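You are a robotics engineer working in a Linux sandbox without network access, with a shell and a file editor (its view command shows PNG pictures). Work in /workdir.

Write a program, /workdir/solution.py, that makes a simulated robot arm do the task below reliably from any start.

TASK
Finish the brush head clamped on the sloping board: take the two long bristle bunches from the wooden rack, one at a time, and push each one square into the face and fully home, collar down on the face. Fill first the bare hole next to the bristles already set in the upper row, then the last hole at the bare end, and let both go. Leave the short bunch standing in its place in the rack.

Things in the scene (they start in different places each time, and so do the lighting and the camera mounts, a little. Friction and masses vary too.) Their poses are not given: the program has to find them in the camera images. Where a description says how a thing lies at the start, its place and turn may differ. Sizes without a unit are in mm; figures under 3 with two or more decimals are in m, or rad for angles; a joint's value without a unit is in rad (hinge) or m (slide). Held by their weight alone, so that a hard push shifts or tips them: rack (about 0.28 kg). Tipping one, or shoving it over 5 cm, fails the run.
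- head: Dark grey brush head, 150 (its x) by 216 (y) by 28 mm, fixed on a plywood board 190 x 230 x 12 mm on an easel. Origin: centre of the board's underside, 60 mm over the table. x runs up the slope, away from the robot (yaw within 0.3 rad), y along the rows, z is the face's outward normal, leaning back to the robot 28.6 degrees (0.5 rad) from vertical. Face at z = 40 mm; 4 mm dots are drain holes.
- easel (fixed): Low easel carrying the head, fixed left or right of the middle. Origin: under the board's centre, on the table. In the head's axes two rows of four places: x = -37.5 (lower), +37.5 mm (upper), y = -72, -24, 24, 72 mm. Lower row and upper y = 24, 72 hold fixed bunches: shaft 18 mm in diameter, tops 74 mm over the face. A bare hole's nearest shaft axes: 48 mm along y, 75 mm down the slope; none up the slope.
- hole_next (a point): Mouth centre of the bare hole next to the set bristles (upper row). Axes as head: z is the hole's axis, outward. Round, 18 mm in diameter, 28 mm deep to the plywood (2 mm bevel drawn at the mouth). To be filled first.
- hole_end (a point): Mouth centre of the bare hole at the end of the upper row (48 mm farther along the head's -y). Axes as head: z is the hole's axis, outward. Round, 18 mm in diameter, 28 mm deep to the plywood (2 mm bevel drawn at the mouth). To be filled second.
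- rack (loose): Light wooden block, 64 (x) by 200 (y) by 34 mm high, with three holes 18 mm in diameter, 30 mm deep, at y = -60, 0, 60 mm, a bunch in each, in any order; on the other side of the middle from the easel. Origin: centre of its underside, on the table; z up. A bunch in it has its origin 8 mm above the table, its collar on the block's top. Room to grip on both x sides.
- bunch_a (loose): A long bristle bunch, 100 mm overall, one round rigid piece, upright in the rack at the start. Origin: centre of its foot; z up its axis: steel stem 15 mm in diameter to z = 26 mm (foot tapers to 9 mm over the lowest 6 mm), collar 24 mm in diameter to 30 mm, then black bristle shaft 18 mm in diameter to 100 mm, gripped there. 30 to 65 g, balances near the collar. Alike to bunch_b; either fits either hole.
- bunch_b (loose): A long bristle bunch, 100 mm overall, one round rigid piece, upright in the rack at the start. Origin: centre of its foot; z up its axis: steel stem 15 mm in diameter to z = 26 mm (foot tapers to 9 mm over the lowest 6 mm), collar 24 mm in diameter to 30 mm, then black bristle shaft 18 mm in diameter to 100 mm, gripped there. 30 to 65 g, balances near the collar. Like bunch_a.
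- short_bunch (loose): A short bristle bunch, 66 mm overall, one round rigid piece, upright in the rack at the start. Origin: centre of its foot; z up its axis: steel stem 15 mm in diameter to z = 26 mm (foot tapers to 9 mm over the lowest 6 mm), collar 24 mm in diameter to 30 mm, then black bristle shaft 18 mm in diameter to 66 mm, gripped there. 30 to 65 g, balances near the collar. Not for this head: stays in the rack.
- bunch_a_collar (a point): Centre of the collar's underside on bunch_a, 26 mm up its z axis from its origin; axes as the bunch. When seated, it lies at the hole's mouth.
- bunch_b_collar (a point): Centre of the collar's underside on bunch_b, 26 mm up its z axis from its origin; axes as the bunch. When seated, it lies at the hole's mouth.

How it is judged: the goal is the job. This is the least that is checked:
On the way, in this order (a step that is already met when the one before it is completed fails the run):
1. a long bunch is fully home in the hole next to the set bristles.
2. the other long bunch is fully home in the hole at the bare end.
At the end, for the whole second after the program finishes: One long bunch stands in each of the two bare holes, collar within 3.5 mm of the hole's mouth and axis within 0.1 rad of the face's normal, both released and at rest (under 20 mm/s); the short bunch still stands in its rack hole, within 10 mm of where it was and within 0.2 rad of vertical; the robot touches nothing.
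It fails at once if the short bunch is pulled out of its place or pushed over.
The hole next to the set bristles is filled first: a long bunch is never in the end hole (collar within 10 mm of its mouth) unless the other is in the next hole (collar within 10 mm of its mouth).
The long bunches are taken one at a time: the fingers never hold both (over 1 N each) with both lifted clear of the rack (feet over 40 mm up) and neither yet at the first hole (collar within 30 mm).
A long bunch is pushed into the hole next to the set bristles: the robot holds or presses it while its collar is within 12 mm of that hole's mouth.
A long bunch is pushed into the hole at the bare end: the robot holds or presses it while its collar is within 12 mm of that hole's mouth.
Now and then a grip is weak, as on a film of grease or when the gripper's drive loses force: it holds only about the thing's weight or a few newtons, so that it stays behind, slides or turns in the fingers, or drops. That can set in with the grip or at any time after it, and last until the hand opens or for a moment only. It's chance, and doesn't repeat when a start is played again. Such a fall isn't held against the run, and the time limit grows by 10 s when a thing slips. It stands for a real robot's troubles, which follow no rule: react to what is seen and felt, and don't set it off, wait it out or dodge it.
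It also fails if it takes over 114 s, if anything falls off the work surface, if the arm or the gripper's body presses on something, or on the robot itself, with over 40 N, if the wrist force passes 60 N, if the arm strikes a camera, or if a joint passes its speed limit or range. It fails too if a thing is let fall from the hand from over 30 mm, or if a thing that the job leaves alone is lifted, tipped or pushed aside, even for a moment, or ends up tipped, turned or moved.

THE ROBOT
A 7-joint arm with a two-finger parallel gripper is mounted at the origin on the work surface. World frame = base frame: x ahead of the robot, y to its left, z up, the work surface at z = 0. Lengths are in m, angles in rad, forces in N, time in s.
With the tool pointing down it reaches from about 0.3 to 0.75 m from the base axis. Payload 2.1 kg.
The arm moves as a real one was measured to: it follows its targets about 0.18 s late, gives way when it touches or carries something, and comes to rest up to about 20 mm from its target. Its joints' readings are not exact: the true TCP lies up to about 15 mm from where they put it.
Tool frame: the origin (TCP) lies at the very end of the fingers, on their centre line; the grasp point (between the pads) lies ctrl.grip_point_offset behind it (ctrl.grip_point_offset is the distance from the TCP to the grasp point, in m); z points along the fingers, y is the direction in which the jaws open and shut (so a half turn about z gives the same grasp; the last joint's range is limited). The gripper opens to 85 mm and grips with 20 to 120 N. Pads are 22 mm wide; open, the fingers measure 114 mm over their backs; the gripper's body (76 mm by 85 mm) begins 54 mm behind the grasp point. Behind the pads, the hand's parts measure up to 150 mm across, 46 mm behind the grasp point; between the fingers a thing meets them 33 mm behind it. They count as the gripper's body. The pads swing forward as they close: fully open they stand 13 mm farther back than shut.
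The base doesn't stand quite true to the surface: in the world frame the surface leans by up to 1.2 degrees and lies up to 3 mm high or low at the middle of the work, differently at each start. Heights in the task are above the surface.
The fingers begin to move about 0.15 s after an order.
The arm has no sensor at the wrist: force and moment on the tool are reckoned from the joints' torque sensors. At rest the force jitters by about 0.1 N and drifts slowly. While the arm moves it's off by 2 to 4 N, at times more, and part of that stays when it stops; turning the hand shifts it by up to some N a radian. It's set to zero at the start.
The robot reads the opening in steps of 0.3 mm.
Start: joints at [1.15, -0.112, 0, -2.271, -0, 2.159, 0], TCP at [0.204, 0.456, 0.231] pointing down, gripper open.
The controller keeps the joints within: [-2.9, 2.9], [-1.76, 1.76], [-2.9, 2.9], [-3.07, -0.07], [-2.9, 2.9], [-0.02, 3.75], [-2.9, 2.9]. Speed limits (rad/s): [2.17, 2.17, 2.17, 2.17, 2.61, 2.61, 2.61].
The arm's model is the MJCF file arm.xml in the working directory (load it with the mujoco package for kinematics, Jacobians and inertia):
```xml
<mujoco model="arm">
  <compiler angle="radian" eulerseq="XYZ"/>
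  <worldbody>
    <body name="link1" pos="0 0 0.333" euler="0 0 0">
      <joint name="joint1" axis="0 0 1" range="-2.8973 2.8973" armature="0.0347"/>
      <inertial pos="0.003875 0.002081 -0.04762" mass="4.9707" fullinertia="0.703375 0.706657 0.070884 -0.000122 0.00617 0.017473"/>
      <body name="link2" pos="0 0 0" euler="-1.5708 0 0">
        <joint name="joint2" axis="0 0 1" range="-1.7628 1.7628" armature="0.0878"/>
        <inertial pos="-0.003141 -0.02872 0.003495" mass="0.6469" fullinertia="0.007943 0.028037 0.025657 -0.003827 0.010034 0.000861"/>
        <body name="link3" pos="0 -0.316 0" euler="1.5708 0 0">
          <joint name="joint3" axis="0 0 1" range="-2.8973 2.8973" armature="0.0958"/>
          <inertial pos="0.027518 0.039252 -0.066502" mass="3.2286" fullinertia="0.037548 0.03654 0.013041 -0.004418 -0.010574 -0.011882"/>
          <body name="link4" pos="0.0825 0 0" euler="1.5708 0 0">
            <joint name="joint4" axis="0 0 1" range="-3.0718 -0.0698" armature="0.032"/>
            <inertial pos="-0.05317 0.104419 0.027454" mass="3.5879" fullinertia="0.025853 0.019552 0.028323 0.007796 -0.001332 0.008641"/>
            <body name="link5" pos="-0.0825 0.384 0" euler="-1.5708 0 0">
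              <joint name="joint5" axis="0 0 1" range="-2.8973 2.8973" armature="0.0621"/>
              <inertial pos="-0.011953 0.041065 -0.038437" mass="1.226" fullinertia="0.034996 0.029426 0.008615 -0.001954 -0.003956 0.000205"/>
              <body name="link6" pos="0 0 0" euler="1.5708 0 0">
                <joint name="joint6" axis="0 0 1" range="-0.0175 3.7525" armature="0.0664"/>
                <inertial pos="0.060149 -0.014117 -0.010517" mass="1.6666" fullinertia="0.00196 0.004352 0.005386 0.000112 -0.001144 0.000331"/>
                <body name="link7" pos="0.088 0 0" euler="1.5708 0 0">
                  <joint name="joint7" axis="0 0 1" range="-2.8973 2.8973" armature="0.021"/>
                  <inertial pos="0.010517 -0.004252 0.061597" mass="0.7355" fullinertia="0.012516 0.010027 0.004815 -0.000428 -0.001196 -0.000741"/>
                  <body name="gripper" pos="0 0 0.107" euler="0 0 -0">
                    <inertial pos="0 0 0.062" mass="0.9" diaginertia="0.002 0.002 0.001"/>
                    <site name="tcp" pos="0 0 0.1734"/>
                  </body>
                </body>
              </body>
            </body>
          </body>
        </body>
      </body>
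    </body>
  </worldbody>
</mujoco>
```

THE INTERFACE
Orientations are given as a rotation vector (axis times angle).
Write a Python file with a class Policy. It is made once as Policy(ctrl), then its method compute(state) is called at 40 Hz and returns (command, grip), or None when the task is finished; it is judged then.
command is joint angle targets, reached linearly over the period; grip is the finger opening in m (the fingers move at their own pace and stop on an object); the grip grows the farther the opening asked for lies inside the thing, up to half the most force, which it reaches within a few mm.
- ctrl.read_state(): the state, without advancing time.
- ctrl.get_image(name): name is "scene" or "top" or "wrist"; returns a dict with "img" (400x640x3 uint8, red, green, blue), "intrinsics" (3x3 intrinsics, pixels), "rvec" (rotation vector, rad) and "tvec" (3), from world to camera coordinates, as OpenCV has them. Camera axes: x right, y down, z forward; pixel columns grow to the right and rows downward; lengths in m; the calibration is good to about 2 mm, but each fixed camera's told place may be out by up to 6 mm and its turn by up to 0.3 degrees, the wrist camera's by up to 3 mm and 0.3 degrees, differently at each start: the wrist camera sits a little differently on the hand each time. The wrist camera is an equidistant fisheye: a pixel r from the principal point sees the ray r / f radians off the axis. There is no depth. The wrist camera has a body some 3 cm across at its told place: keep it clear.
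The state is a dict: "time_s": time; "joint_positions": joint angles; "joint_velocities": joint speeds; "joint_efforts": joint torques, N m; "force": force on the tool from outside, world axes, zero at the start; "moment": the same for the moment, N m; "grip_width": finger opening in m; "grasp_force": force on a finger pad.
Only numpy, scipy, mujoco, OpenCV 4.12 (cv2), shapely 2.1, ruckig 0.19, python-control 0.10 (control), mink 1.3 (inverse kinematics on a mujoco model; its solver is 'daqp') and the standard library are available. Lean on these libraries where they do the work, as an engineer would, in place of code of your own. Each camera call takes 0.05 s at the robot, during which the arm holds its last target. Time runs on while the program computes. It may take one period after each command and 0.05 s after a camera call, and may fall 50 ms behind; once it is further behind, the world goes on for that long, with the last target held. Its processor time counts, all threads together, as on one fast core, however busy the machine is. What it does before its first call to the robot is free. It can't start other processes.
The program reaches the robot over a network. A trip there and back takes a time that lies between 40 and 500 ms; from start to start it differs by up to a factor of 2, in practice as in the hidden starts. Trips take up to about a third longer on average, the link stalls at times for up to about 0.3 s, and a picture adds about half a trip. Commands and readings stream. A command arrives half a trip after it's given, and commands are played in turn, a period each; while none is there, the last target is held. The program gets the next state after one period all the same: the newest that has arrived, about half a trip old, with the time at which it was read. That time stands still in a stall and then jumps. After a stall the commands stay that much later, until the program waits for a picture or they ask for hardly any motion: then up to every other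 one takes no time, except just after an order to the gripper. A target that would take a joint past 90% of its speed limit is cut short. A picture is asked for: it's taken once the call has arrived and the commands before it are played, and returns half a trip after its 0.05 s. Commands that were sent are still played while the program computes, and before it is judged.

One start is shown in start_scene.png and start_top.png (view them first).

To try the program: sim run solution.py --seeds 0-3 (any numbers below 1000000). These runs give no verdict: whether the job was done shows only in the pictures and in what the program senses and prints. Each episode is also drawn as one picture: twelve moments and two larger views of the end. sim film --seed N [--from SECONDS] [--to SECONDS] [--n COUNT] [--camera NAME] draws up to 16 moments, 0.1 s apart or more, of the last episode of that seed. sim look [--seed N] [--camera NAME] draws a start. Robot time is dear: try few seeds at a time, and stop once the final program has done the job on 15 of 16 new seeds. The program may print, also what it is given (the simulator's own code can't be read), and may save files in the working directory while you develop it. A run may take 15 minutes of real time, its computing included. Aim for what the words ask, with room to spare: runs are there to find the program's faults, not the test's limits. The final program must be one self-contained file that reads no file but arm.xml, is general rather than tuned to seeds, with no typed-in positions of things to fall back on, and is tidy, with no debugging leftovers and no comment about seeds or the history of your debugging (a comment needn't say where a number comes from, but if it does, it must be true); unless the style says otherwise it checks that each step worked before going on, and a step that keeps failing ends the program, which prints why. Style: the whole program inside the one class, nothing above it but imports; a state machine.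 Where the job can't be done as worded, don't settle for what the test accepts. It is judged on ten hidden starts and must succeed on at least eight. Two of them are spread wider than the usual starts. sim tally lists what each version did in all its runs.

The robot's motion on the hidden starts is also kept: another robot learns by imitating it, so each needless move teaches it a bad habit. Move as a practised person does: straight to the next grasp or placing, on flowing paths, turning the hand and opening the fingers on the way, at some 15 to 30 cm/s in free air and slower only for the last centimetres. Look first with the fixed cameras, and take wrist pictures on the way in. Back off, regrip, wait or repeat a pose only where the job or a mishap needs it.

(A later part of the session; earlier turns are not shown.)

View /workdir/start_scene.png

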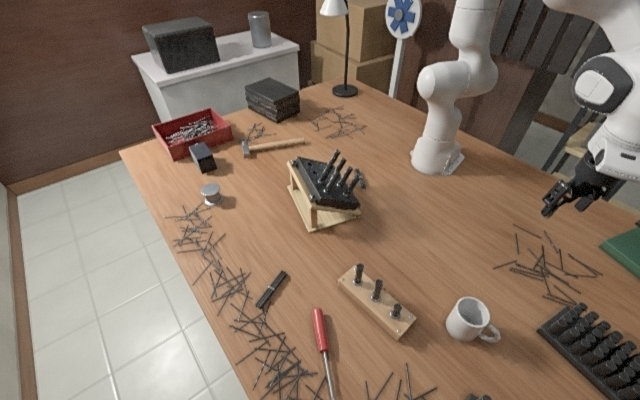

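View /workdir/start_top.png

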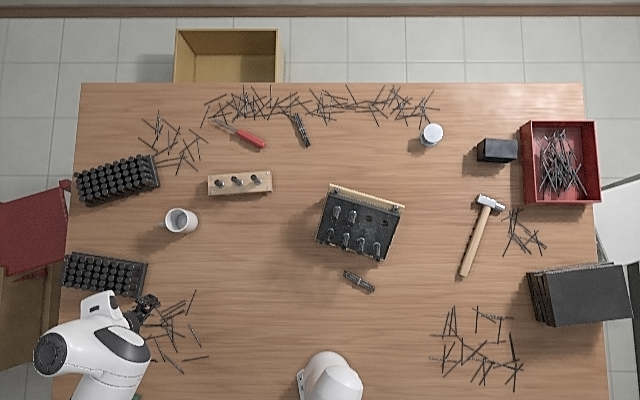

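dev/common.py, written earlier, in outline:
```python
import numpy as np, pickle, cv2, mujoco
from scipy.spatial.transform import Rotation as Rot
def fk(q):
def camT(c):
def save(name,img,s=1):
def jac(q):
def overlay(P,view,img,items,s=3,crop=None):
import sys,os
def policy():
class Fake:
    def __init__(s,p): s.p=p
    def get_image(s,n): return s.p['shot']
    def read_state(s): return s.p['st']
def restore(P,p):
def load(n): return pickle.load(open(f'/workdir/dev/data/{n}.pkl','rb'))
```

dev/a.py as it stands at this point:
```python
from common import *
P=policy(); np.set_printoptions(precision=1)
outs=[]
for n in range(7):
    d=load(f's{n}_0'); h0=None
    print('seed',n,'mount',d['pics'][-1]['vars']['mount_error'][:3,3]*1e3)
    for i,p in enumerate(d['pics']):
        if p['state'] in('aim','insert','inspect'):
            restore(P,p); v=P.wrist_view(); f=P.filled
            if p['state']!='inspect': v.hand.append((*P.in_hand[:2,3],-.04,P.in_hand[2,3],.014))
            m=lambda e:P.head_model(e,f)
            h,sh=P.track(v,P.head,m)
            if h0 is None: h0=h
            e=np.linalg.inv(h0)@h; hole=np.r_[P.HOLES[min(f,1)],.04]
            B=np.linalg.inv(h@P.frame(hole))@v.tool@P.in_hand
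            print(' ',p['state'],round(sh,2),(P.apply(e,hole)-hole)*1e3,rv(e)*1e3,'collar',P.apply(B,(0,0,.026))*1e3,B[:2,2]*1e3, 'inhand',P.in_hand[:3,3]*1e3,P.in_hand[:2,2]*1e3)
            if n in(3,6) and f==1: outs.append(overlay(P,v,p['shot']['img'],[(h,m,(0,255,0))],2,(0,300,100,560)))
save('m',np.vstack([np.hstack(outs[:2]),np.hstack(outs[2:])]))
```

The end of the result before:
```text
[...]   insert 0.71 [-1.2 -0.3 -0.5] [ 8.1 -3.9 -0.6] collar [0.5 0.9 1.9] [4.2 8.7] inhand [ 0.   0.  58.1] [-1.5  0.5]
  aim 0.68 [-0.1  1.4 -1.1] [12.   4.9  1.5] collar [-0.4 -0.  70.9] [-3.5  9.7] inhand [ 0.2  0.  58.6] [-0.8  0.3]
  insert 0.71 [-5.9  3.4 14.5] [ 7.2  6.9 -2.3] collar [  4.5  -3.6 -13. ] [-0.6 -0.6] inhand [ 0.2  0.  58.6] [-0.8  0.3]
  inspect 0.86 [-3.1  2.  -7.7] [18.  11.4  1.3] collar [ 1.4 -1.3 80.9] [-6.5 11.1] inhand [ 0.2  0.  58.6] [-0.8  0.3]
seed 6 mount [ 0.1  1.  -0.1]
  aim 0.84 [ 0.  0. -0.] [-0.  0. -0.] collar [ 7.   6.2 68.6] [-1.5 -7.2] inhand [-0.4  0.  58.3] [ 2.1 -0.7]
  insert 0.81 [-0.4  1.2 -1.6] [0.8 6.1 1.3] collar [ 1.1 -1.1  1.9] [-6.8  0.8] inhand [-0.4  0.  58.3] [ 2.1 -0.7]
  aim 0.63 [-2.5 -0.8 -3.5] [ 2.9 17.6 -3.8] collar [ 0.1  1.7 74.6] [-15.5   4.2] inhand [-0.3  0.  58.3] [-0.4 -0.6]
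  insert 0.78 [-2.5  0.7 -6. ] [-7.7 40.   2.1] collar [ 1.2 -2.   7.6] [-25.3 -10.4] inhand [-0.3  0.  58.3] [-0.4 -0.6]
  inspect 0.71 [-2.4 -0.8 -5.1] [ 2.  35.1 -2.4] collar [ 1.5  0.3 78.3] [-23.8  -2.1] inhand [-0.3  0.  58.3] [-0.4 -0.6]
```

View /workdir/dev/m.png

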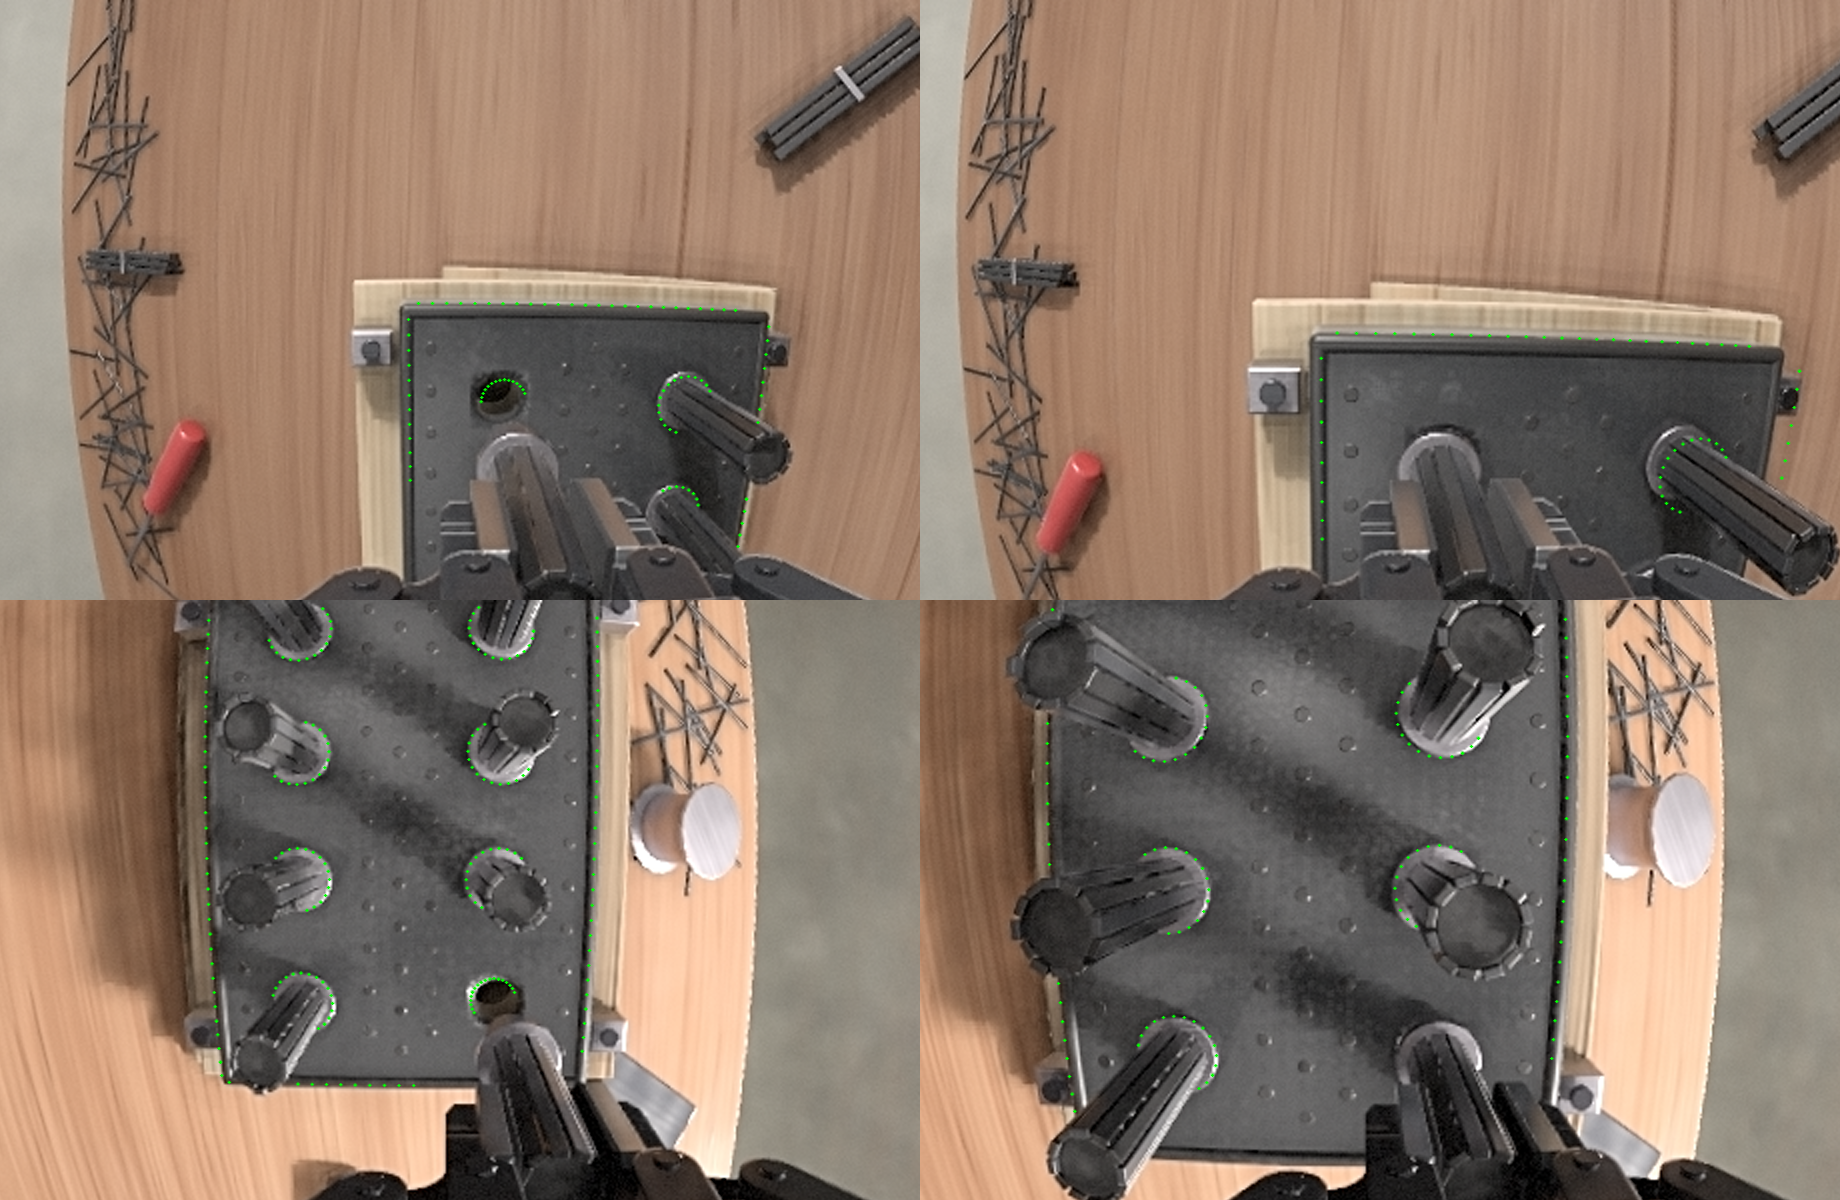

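```bash
cd /workdir/dev; cat > a.py <<'E'
from common import *
import matplotlib; matplotlib.use('Agg'); import matplotlib.pyplot as plt
P=policy(); np.set_printoptions(precision=1)
f,a=plt.subplots(2,4,figsize=(20,9)); R=[]
for n in range(7):
    d=load(f's{n}_0'); p=d['pics'][3]
    restore(P,p); v=P.wrist_view(); v.hand.append((*P.in_hand[:2,3],-.04,P.in_hand[2,3],.014))
    def m(e):
        E=P.head_model(e,0); o=P.box_outline(e,P.HEAD_HALF,.012,.04,0,1); E[(np.abs(E[:,0])>.074)|(np.abs(E[:,1])>.107),6]=2; return E
    h,sh=P.track(v,P.head,m); print(sh)
    eye=P.apply(np.linalg.inv(h),v.pose[:3,3]); sy=np.sign(eye[1]+.024)
    u=np.arange(-.012,.008,.0002)
    for k,(pts) in enumerate([np.stack(np.broadcast_arrays(.075+u[None],(np.linspace(0,.04,30)*sy-.024)[:,None],.04),-1),
        np.stack(np.broadcast_arrays(np.linspace(-.02,.06,30)[:,None],sy*(.108+u[None]),.04),-1),
        np.stack(np.broadcast_arrays(-.075-u[None],(np.linspace(0.02,.03,30)*sy-.024)[:,None],.04),-1)]):
        px=P.project(v,h,pts)
        a[0,k].plot(u*1e3,P.sample(v.channels[0],px).mean(0),label=str(n)); a[1,k].plot(u*1e3,P.sample(v.channels[2],px).mean(0))
    X,Y=np.meshgrid(np.arange(-.1,.1,.0004),np.arange(-.125,.125,.0004))
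    if n in(0,1,3,4): R.append(cv2.remap(p['shot']['img'],P.project(v,h,np.stack([X,Y,X*0+.04],-1)).astype('f4'),None,cv2.INTER_CUBIC)[::-1])
for x in a.ravel(): x.grid()
a[0,0].legend(); plt.tight_layout(); plt.savefig('m.png',dpi=80); save('n',np.hstack(R))
E
python a.py
```

View /workdir/dev/m.png

View /workdir/dev/n.png

```text
0.8958333333333334
0.7829457364341085
0.7589743589743589
0.6640625
0.8722222222222222
0.7
0.8770949720670391
```

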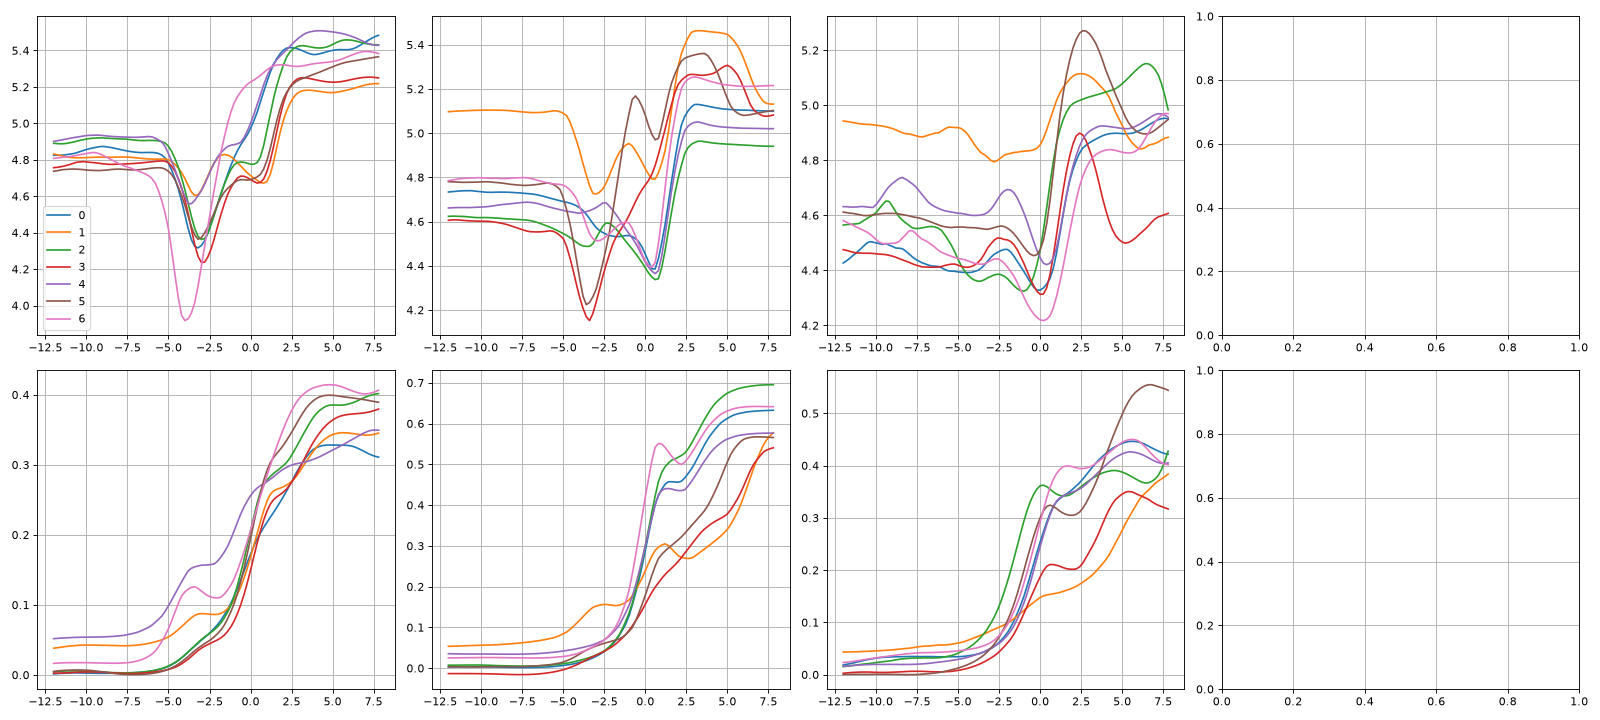

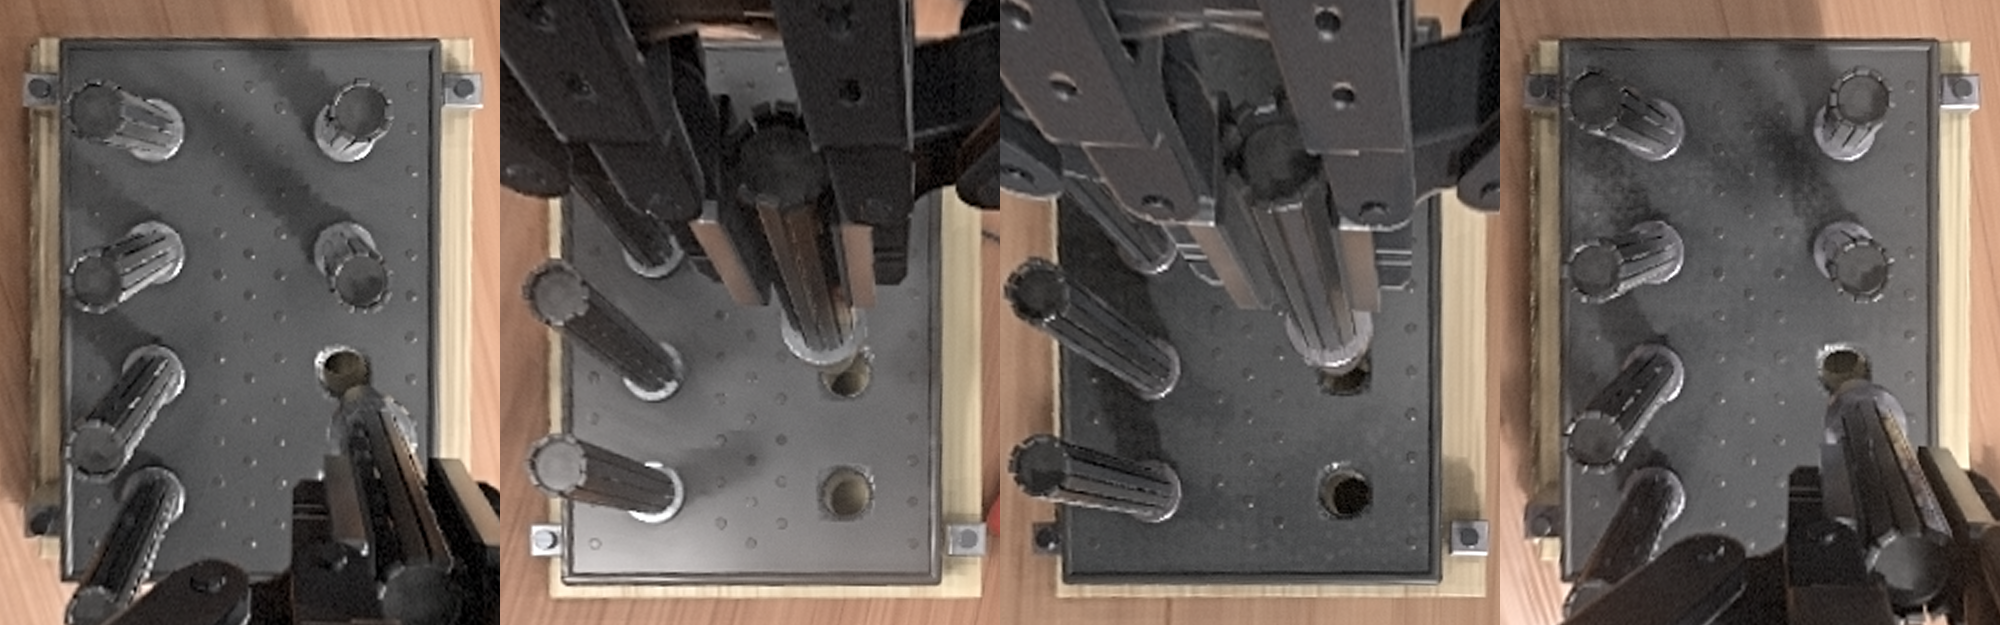

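```bash
cd /workdir/dev; cat > a.py <<'E'
from common import *
P=policy(); np.set_printoptions(precision=2)
res={}
for n in (0,2,4,6):
  d=load(f's{n}_0')
  for p in d['pics']:
    if p['state'] not in('aim',): continue
    restore(P,p); v=P.wrist_view(); v.hand.append((*P.in_hand[:2,3],-.04,P.in_hand[2,3],.014))
    def m(e):
        E=P.head_model(e,P.filled); return E[E[:,7]==-1]
    h,_=P.track(v,P.head,lambda e:P.head_model(e,P.filled))
    h,sh=P.fit(v,h,m,(.02,.02,.02,.01,.01,.05),(3,2,2,2))
    eye=P.apply(np.linalg.inv(h),v.pose[:3,3])
    u=np.arange(-.003,.0031,.0001); out=[]
    groups={'+x':((.075,-.1,.04),(.075,.06,.04)),'-x':((-.075,.1,.04),(-.075,-.06,.04)),'+y':((.06,.108,.04),(-.02,.108,.04)),'-y':((-.05,-.108,.04),(.05,-.108,.04))}
    mods={(k,c):P.segment(*ab,c,1) for k,ab in groups.items() for c in (0,2)}
    for c,sg in((0,1),(2,-1)): mods['hole',c]=P.circle((*P.HOLES[P.filled],.039),.009,c,sg)
    mods['collar',0]=m(eye)
    for k,E in mods.items():
        e,px,nr=P.visible_edges(v,h,lambda _:E)
        if len(e)<5: continue
        o=np.cross(e[:,3:6],(0,0,1)); pp=P.project(v,h,e[:,None,:3]+u[None,:,None]*o[:,None])
        st=P.edge_strength(v,e,pp,nr).mean(0); res.setdefault(k,[]).append((u[st.argmax()]*1e3,st.max()))
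for k,x in res.items(): print(k,np.array(x).T)
# friction
A=[];b=[]
for n in range(7):
    d=load(f's{n}_0'); last=None
    for s in d['settles']:
        first=s['state']!=last; last=s['state']
        if not first: continue
        q=s['st']['joint_positions']; K,_,Jf,_=P.impedance(q); dd=K@(s['cmd']-q)
        A.append((n,s['dir'].copy(),Jf[2].copy(),dd,s['state']))
    gf=np.array([l[0]['grasp_force'] for l in d['log'] if l[4]=='insert' or l[4]=='carry']); print(n,'grasp force',np.percentile(gf,[5,25,50]))
for j in range(7):
    m=[a for a in A if abs(a[1][j])==1]
    X=np.array([[a[1][j],a[2][j]*(j in(1,3,4,5)),1] for a in m]); y=np.array([a[3][j] for a in m])
    c=np.linalg.lstsq(X,y,rcond=None)[0]; print(j+1,c,(y-X@c).std().round(2),'cur',(y-X@[P.FRICTION[j],3,0]), int((X[:,0]>0).sum()),len(m))
E
python a.py
```

```text
('+x', 0) [[ 0.4  -2.7   0.7   0.6   0.3   0.5  -2.4  -2.2 ]
 [ 0.42  0.41  0.54  0.46  0.4   0.37  0.73  0.67]]
('+x', 2) [[-1.   -1.1  -0.8  -0.9  -0.9  -0.9   0.2   1.4 ]
 [ 0.1   0.1   0.15  0.13  0.08  0.08  0.11  0.11]]
('-x', 0) [[1.   0.9  0.4  0.4  0.8  0.8  0.9  0.8 ]
 [0.39 0.35 0.45 0.48 0.37 0.39 0.36 0.3 ]]
('-x', 2) [[-0.8  -0.7  -1.5  -1.4  -1.   -0.9  -1.   -1.  ]
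 [ 0.16  0.15  0.16  0.17  0.14  0.15  0.18  0.19]]
('+y', 0) [[0.7  0.7  0.9  0.4 ]
 [0.66 0.58 0.64 0.8 ]]
('+y', 2) [[-0.9  -0.9  -0.7  -1.2 ]
 [ 0.28  0.3   0.26  0.36]]
('hole', 0) [[-0.7  -0.5  -0.7  -0.5  -0.3  -0.4  -0.5  -1.  ]
 [ 0.75  0.83  0.9   1.09  0.79  0.57  0.86  0.97]]
('hole', 2) [[-1.   -0.8  -1.2  -1.4  -0.5  -0.8  -0.9  -1.8 ]
 [ 0.15  0.15  0.17  0.13  0.15  0.13  0.21  0.2 ]]
('collar', 0) [[0.2  0.1  0.2  0.2  0.1  0.1  0.2  0.1 ]
 [0.52 0.48 0.46 0.47 0.43 0.44 0.48 0.44]]
('-y', 0) [[ 0.5  -2.5   0.3   0.9 ]
 [ 0.67  0.38  0.52  0.6 ]]
('-y', 2) [[-1.3  -0.8  -1.4  -0.8 ]
 [ 0.17  0.16  0.09  0.2 ]]
0 grasp force [58.38 58.41 58.42]
1 grasp force [10.1  10.11 58.39]
2 grasp force [58.36 58.4  58.43]
3 grasp force [ 7.72  7.72 58.36]
4 grasp force [58.38 58.41 58.44]
5 grasp force [58.38 58.42 58.44]
6 grasp force [58.38 58.45 58.49]
1 [ 0.69  0.   -0.27] 0.1 cur [-0.24 -0.08 -0.5  -0.12 -0.29 -0.3  -0.32 -0.31 -0.37 -0.26 -0.49 -0.25 -0.31 -0.17 -0.26 -0.16 -0.35 -0.19 -0.48 -0.19 -0.14 -0.29 -0.21 -0.28 -0.2  -0.28
 -0.29 -0.29] 12 28
2 [0.41 2.78 0.41] 0.11 cur [-0.1  -0.09 -0.11  0.16  0.   -0.24  0.04 -0.31 -0.14 -0.08 -0.05 -0.11  0.01 -0.26  0.02 -0.21  0.08  0.06 -0.03  0.    0.05 -0.19 -0.07 -0.2  -0.06 -0.15
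 -0.05  0.05] 28 28
3 [ 0.56  0.   -0.25] 0.18 cur [-0.37 -0.31 -0.13 -0.47 -0.45 -0.   -0.5  -0.01 -0.49 -0.07  0.05 -0.51 -0.45  0.12 -0.4  -0.08 -0.46 -0.47 -0.11 -0.48 -0.3  -0.   -0.38  0.01 -0.05 -0.09
 -0.05] 15 27
4 [ 1.23  6.54 -1.23] 0.09 cur [ 0.    0.26  0.    0.22  0.03  0.14  0.06  0.21  0.02  0.22  0.04  0.27  0.08  0.18  0.11  0.13 -0.04  0.15 -0.01  0.2  -0.01  0.12  0.    0.15 -0.06  0.28
 -0.07  0.13] 0 28
5 [ 0.8  -5.12  0.04] 0.07 cur [ 0.21  0.21  0.21  0.19  0.03 -0.14  0.03 -0.14  0.2   0.22  0.02  0.21  0.03 -0.14  0.03 -0.13  0.2   0.2   0.03  0.2  -0.09 -0.14 -0.02 -0.13  0.2   0.04
  0.19] 18 27
6 [0.23 3.16 0.23] 0.04 cur [-0.11 -0.08 -0.1  -0.15 -0.1  -0.08 -0.08 -0.03 -0.08 -0.09 -0.06 -0.09 -0.07 -0.13 -0.04 -0.05 -0.13 -0.13 -0.11 -0.14 -0.13 -0.16 -0.09 -0.14 -0.15 -0.12
 -0.13 -0.17] 28 28
7 [ 0.47  0.   -0.03] 0.03 cur [-0.02  0.04 -0.02  0.05 -0.01 -0.11 -0.01 -0.11 -0.02  0.04 -0.05  0.05 -0.01 -0.12 -0.01 -0.11 -0.02  0.05 -0.05  0.05 -0.04 -0.12 -0.04 -0.12 -0.1   0.05
 -0.05  0.05] 12 28
```

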